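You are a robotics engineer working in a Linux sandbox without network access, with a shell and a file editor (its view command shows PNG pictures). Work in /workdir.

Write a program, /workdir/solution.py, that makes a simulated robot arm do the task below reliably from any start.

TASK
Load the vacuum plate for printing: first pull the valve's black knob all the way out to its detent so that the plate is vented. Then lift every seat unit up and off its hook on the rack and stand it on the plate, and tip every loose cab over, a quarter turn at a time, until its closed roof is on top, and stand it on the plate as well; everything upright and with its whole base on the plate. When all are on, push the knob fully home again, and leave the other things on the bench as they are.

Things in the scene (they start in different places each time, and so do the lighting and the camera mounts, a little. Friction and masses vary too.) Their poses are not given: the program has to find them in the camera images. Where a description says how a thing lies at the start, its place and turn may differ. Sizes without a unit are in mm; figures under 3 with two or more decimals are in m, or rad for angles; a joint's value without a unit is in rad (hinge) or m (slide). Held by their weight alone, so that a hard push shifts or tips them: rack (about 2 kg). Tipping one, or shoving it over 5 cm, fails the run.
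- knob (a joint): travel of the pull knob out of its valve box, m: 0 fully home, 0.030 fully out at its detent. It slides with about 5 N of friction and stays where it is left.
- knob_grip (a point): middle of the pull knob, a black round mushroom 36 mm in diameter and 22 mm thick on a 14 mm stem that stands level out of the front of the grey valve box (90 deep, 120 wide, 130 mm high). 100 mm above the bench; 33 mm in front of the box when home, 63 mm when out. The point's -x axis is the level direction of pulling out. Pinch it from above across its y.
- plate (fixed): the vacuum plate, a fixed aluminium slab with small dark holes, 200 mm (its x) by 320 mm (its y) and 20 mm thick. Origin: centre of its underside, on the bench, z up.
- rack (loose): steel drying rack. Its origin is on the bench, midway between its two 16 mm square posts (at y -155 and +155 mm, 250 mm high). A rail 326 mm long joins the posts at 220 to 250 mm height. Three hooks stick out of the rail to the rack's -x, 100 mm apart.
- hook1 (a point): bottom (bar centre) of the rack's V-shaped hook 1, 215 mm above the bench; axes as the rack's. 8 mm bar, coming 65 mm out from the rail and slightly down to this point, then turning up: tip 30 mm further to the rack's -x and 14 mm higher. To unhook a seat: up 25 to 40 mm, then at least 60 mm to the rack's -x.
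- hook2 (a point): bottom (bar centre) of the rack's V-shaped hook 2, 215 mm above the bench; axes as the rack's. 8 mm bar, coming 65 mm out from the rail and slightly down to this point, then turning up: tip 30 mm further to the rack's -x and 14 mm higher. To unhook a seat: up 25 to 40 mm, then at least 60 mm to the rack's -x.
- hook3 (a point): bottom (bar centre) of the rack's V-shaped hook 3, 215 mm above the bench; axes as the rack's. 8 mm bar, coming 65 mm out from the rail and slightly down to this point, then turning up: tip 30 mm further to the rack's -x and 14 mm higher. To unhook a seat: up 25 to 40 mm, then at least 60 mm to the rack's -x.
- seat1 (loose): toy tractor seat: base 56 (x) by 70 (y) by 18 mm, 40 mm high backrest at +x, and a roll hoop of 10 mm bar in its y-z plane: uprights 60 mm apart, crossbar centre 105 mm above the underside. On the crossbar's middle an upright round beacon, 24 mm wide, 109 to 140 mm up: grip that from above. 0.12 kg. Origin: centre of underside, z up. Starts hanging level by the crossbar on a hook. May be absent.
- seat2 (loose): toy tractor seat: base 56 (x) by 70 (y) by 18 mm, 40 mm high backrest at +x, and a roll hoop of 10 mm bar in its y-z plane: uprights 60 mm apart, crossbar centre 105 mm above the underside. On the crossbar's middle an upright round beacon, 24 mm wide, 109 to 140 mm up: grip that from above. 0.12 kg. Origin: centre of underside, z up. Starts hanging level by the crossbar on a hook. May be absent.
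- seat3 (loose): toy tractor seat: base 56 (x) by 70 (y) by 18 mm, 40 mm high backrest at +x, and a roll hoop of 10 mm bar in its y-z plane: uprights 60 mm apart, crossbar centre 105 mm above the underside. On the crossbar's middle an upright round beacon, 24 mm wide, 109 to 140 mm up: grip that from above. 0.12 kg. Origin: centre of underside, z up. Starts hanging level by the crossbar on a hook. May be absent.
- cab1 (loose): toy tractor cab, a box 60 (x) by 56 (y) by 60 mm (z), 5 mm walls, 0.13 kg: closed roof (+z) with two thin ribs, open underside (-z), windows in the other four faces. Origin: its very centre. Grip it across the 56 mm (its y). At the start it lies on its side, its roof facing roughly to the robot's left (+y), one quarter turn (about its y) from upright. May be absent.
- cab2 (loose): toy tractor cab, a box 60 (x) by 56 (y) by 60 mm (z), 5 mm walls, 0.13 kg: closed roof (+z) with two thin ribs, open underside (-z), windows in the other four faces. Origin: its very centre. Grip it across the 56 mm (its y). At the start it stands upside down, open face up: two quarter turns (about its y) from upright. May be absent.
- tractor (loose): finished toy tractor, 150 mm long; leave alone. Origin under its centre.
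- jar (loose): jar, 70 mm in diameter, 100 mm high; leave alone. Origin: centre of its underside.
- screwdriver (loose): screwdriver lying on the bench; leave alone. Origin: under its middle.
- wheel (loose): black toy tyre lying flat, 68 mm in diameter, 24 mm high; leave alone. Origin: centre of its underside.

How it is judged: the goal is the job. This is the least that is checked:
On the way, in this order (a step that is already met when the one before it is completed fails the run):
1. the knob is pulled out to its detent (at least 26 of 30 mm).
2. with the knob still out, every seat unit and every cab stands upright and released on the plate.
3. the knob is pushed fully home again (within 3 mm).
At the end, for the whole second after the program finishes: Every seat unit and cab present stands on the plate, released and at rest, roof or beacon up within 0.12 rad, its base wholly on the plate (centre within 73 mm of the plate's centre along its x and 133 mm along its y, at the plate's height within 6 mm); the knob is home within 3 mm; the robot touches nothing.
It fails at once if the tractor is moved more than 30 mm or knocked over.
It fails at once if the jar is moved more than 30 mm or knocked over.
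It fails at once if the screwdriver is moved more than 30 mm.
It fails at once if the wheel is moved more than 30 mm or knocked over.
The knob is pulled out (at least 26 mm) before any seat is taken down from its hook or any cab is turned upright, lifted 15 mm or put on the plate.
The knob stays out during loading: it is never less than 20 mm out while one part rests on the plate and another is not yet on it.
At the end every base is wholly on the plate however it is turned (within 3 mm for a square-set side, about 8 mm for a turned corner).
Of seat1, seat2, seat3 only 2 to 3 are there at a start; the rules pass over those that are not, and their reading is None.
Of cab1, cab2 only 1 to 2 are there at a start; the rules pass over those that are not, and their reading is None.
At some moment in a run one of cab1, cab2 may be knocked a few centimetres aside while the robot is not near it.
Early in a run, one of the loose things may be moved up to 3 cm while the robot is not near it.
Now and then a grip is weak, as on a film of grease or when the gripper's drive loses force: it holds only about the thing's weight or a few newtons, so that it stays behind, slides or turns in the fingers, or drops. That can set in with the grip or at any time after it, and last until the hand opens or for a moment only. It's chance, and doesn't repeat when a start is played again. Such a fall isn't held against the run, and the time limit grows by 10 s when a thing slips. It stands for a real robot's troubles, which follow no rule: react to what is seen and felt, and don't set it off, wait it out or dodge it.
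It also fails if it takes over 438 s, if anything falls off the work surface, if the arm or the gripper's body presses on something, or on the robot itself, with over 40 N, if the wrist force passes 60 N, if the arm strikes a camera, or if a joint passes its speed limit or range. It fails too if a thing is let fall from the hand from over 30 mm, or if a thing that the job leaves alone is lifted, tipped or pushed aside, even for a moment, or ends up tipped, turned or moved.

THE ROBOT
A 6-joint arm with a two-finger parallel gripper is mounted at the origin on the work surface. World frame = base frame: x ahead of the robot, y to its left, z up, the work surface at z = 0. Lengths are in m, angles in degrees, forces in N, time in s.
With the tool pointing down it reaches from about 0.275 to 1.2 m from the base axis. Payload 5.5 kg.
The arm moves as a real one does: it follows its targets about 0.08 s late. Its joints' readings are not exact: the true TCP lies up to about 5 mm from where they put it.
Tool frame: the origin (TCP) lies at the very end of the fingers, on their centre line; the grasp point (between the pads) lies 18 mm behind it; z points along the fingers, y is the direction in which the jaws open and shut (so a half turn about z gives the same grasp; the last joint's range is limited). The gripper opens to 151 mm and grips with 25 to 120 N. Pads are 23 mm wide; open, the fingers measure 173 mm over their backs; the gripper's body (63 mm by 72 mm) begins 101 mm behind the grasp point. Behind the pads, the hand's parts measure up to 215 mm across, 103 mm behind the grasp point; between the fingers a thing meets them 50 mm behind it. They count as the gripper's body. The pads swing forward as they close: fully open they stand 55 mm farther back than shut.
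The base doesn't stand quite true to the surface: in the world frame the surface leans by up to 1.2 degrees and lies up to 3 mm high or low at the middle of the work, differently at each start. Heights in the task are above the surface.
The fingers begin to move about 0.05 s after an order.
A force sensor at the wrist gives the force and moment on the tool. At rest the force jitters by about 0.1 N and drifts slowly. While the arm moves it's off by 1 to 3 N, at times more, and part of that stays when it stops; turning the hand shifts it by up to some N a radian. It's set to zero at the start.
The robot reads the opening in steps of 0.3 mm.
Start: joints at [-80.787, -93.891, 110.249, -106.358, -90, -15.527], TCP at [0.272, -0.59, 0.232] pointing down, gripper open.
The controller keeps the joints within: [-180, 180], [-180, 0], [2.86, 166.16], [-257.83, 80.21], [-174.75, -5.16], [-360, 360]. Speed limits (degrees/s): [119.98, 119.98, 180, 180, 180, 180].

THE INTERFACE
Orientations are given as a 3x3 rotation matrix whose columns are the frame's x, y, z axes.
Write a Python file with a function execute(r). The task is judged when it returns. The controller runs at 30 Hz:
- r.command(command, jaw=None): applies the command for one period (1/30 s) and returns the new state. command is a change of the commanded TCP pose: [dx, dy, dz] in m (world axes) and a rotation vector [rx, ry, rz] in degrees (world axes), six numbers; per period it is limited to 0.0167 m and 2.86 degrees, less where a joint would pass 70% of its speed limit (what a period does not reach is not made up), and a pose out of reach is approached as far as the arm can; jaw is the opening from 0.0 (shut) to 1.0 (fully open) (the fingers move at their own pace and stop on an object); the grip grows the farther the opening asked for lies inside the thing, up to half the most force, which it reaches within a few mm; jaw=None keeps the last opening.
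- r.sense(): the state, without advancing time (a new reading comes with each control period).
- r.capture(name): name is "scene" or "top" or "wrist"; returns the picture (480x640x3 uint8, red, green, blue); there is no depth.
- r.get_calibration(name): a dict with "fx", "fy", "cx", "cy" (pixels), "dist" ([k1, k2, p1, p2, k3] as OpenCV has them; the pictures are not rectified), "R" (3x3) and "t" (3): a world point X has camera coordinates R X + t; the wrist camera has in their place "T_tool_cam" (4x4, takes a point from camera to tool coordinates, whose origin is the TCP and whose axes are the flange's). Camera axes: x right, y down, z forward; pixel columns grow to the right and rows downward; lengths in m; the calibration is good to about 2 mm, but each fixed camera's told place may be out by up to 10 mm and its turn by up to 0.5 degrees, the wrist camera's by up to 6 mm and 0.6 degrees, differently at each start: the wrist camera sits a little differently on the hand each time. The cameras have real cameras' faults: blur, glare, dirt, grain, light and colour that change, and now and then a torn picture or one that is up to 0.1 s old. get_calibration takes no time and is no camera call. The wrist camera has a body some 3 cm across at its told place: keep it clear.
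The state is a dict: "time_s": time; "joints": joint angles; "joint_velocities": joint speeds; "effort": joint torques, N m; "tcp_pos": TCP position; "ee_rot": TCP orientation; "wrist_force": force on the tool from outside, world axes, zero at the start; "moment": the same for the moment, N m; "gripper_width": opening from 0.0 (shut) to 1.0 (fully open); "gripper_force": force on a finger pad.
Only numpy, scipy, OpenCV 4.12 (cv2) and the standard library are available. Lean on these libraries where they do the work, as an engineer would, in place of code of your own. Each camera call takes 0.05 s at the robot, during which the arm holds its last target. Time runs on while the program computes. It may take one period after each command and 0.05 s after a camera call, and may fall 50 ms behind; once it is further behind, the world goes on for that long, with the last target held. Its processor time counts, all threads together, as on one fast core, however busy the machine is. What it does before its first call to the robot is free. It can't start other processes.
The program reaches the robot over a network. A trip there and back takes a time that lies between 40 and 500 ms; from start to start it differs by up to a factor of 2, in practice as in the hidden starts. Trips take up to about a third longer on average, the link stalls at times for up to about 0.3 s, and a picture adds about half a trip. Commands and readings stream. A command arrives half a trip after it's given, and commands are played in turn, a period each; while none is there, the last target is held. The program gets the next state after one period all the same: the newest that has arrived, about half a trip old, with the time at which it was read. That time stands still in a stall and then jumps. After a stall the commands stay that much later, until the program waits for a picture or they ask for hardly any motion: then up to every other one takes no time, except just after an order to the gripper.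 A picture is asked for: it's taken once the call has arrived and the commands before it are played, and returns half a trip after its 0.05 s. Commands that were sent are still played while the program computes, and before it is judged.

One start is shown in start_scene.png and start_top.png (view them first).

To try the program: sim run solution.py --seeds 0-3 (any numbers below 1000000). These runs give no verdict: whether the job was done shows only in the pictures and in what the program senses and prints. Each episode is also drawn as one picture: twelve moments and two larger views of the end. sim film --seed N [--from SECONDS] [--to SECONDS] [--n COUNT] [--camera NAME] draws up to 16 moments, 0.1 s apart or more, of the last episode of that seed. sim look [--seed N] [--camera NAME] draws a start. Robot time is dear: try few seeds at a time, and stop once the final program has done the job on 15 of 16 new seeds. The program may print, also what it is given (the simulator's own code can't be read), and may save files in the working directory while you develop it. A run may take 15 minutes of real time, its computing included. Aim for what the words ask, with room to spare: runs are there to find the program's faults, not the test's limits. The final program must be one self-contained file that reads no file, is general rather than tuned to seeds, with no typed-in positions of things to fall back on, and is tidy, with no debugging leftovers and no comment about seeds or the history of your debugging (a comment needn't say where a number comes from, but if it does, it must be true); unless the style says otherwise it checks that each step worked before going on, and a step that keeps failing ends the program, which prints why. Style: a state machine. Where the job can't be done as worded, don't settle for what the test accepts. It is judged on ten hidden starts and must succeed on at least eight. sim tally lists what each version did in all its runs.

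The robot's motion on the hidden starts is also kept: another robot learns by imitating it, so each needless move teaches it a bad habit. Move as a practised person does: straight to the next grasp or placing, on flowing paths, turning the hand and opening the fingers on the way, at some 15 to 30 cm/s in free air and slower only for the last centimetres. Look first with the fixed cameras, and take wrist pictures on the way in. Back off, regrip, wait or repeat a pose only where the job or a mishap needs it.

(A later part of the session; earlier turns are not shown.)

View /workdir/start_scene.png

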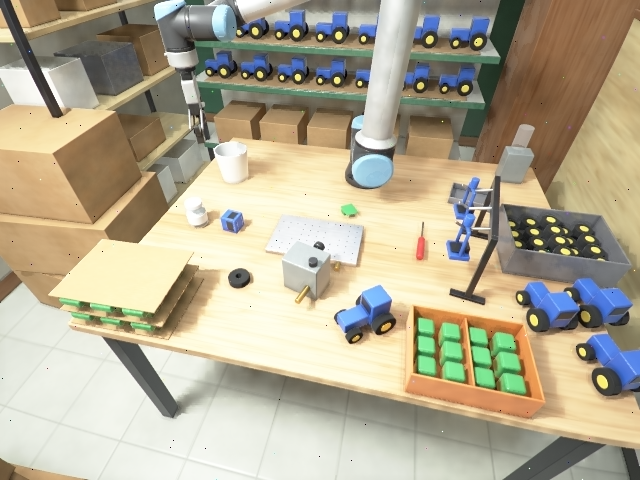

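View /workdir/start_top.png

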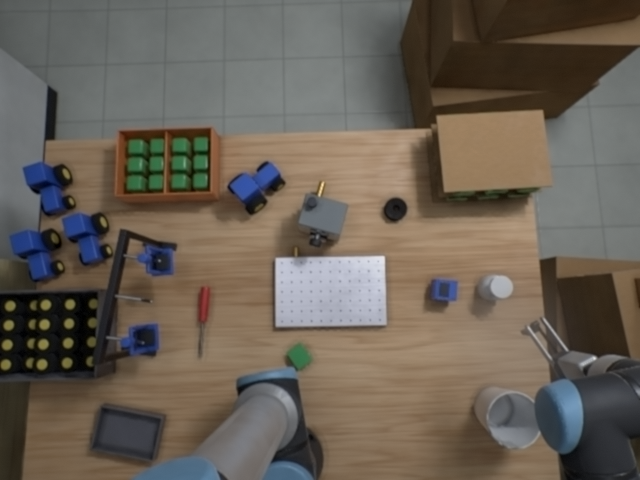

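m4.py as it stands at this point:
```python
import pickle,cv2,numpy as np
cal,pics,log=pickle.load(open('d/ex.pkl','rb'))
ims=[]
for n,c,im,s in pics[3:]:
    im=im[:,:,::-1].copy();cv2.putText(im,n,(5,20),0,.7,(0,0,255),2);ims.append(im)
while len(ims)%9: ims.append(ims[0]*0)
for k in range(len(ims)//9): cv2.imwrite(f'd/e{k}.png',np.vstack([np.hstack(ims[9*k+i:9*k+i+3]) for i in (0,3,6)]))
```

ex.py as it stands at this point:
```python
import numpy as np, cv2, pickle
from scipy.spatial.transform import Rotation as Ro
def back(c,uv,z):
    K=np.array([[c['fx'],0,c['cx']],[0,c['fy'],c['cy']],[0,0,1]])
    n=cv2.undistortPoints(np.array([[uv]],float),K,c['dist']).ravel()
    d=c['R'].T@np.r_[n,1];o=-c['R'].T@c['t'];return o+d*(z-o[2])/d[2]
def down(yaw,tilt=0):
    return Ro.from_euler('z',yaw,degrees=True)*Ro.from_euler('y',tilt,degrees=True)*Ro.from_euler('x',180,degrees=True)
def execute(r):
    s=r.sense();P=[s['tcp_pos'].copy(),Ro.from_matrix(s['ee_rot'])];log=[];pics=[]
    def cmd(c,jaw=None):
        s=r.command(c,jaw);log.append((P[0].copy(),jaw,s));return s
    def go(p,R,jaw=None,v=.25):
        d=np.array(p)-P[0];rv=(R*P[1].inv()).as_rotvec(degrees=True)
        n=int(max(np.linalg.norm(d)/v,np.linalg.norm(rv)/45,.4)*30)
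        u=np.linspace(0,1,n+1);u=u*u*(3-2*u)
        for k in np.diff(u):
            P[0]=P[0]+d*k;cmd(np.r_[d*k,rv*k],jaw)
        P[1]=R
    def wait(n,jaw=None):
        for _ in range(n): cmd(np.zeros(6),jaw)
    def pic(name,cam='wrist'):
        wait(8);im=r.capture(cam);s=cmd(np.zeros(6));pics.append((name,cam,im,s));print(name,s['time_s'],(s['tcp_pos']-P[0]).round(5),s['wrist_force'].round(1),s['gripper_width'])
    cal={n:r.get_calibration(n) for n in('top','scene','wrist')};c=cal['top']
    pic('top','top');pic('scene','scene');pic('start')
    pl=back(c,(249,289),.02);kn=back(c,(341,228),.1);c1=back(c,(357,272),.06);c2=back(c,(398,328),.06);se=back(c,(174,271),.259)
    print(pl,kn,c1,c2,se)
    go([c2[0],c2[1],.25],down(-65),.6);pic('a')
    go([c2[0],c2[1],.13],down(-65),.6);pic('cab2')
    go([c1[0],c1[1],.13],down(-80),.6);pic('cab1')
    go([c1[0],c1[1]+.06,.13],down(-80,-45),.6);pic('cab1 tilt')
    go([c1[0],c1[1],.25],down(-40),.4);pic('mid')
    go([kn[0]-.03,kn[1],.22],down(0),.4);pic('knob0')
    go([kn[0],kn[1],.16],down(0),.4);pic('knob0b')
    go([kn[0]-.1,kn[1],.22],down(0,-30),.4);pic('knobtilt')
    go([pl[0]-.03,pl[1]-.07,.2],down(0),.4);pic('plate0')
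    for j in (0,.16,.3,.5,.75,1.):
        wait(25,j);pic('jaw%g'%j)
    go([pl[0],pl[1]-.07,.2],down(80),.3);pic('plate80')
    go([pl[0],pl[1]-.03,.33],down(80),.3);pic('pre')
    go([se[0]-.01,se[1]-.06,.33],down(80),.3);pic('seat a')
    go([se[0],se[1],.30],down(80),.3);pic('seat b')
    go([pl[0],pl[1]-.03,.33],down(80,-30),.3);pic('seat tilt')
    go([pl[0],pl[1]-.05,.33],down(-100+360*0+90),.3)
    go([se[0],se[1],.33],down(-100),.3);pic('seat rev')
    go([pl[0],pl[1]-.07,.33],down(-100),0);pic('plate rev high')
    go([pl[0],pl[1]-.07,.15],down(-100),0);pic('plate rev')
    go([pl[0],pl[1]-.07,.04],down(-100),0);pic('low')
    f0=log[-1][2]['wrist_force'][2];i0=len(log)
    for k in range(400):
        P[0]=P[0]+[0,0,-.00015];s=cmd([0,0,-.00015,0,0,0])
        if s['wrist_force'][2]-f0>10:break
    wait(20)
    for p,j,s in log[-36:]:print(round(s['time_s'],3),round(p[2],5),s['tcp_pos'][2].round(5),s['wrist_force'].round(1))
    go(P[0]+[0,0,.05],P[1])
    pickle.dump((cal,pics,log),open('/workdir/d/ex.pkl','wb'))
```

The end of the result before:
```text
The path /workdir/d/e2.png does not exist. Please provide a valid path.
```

View /workdir/pics/film_13_10.png

```bash
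cd /workdir; python3 - <<'E'
s=open('ex.py').read()
s=s.replace("s['gripper_width'])\n","s['gripper_width'])\n        P[0]=s['tcp_pos'].copy();P[1]=Ro.from_matrix(s['ee_rot'])\n")
s=s.replace("go([pl[0],pl[1]-.07,.04],down(-100),0);pic('low')","go([pl[0],pl[1]-.07,.024],down(-100),0,.08);pic('low')\n    pickle.dump((cal,pics,log),open('/workdir/d/ex.pkl','wb'))")
s=s.replace(".00015",".00003").replace("-f0>10","-f0>3").replace("v=.25","v=.18")
open('ex.py','w').write(s)
E
sim run ex.py --seeds 10 | tail -48; python3 m4.py
```

View /workdir/d/e0.png

View /workdir/d/e1.png

View /workdir/d/e2.png

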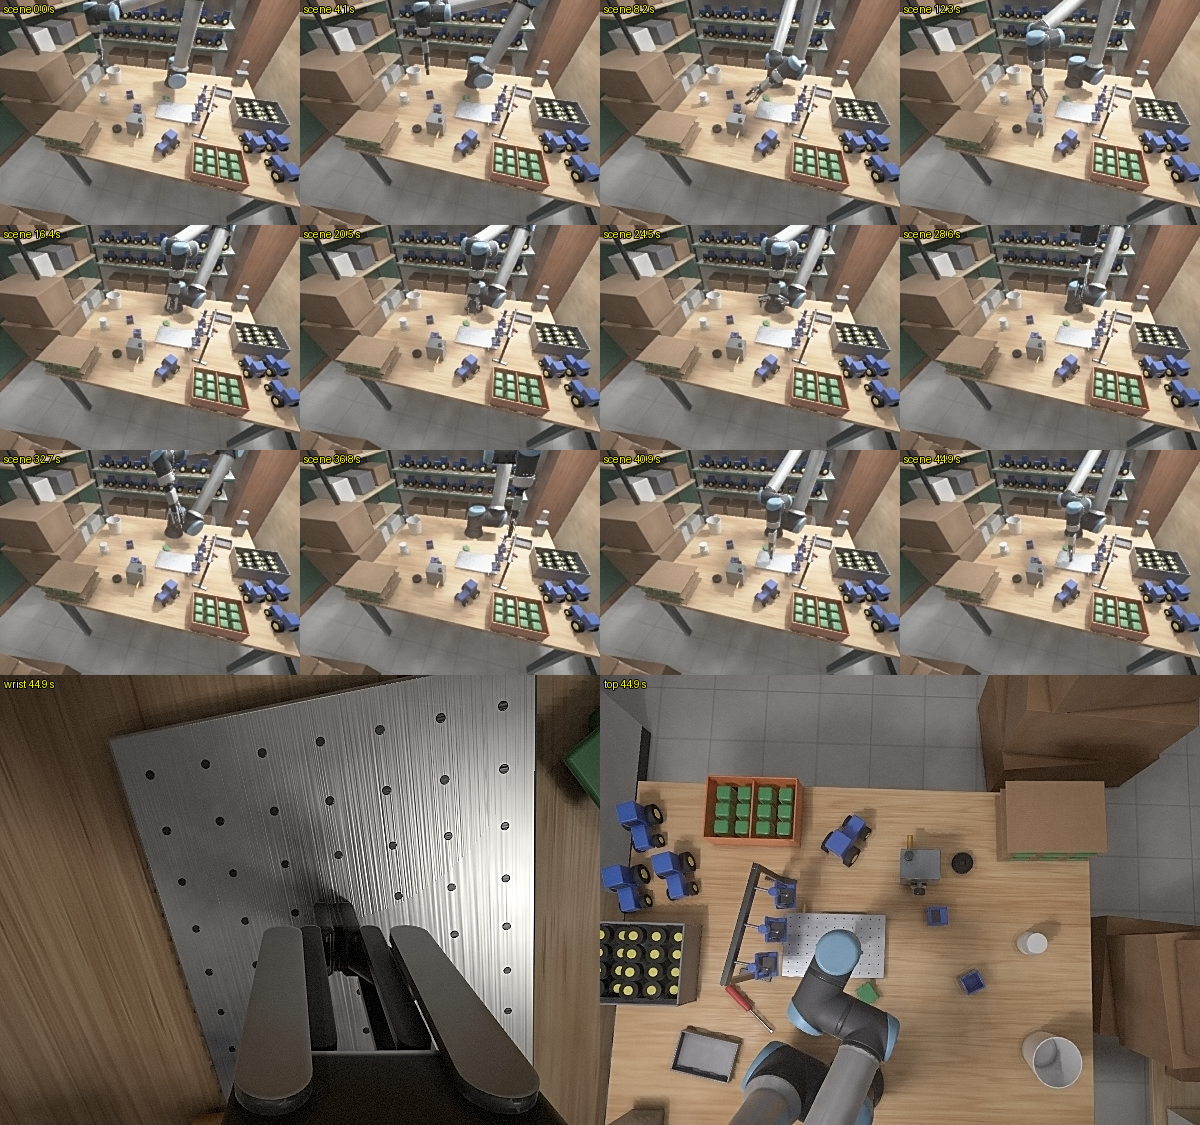

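```text
    jaw1 26.2167 [-0.  0.  0.] [-0.  -0.5 -0.1] 0.9995888594164458
    plate80 28.7 [-0. -0.  0.] [ 0.4 -0.6  0.1] 0.30056366047745364
    pre 30.125 [0. 0. 0.] [ 0.3 -0.6 -0.2] 0.30056366047745364
    seat a 31.4667 [-0.  0. -0.] [ 0.4 -0.3 -0.1] 0.30056366047745364
    seat b 32.5583 [-0.  0.  0.] [ 0.4 -0.8  0. ] 0.30056366047745364
    seat tilt 34.275 [ 1.e-05 -3.e-05  0.e+00] [ 0.6 -0.5  0.1] 0.30056366047745364
    seat rev 39.0417 [-0.e+00  2.e-05 -0.e+00] [-0.  -0.5 -0.1] 0.30056366047745364
    plate rev high 40.9583 [-0. -0.  0.] [ 0.1 -0.  -0. ] 0.0
    plate rev 42.65 [ 0.  0. -0.] [ 0.3 -0.2  0.1] 0.0
    low 44.9583 [ 0. -0.  0.] [-0. -0.  0.] -0.0
    46.925 0.02223 0.0225 [ 0.1 -0.2  0.1]
    46.958 0.0222 0.02247 [-0.  -0.2 -0.1]
    46.983 0.02217 0.02245 [ 0.  -0.1  0. ]
    47.008 0.02214 0.02243 [ 0.  -0.3  0.1]
    47.05 0.02211 0.02239 [ 0.1 -0.3 -0.1]
    47.083 0.02208 0.02236 [-0.1 -0.3 -0. ]
    47.117 0.02205 0.02233 [ 0.1 -0.1 -0.1]
    47.15 0.02202 0.0223 [ 0.1 -0.  -0.1]
    47.183 0.02199 0.02227 [ 0.1 -0.   0. ]
    47.225 0.02196 0.02223 [ 0.  -0.2  0.1]
    47.258 0.02193 0.0222 [-0.1 -0.   0.1]
    47.292 0.0219 0.02217 [-0.1  0.   0.6]
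    47.325 0.02187 0.02216 [-0.5 -0.2  1.5]
    47.358 0.02184 0.02215 [-0.8  0.3  2.2]
    47.392 0.02181 0.02214 [-1.1  0.5  2.9]
    47.408 0.02178 0.02213 [-1.4  0.5  3.3]
    47.458 0.02178 0.02212 [-2.1  0.8  4.6]
    47.483 0.02178 0.02211 [-2.3  0.9  5.2]
    47.525 0.02178 0.02211 [-2.5  1.2  6.2]
    47.558 0.02178 0.0221 [-3.   1.3  7.2]
    47.583 0.02178 0.02209 [-3.5  1.4  8. ]
    47.625 0.02178 0.02208 [-4.2  1.6  9.3]
    47.65 0.02178 0.02208 [-4.5  1.7 10.4]
    47.683 0.02178 0.02207 [-5.2  1.9 11.4]
    47.725 0.02178 0.02207 [-5.4  1.9 11.9]
    47.75 0.02178 0.02207 [-5.4  2.  11.8]
    47.792 0.02178 0.02207 [-5.4  1.9 11.8]
    47.825 0.02178 0.02207 [-5.3  2.1 11.6]
    47.858 0.02178 0.02207 [-5.3  1.9 11.7]
    47.883 0.02178 0.02207 [-5.3  1.8 11.7]
    47.917 0.02178 0.02207 [-5.4  2.  11.8]
    47.958 0.02178 0.02207 [-5.5  2.1 11.8]
    47.992 0.02178 0.02207 [-5.5  1.8 11.6]
    48.025 0.02178 0.02207 [-5.4  1.8 11.6]
    48.058 0.02178 0.02207 [-5.4  1.9 11.7]
    48.083 0.02178 0.02207 [-5.4  2.  11.6]
seed 10 drawn, picture: /workdir/pics/film_14_10.png
1 run
```

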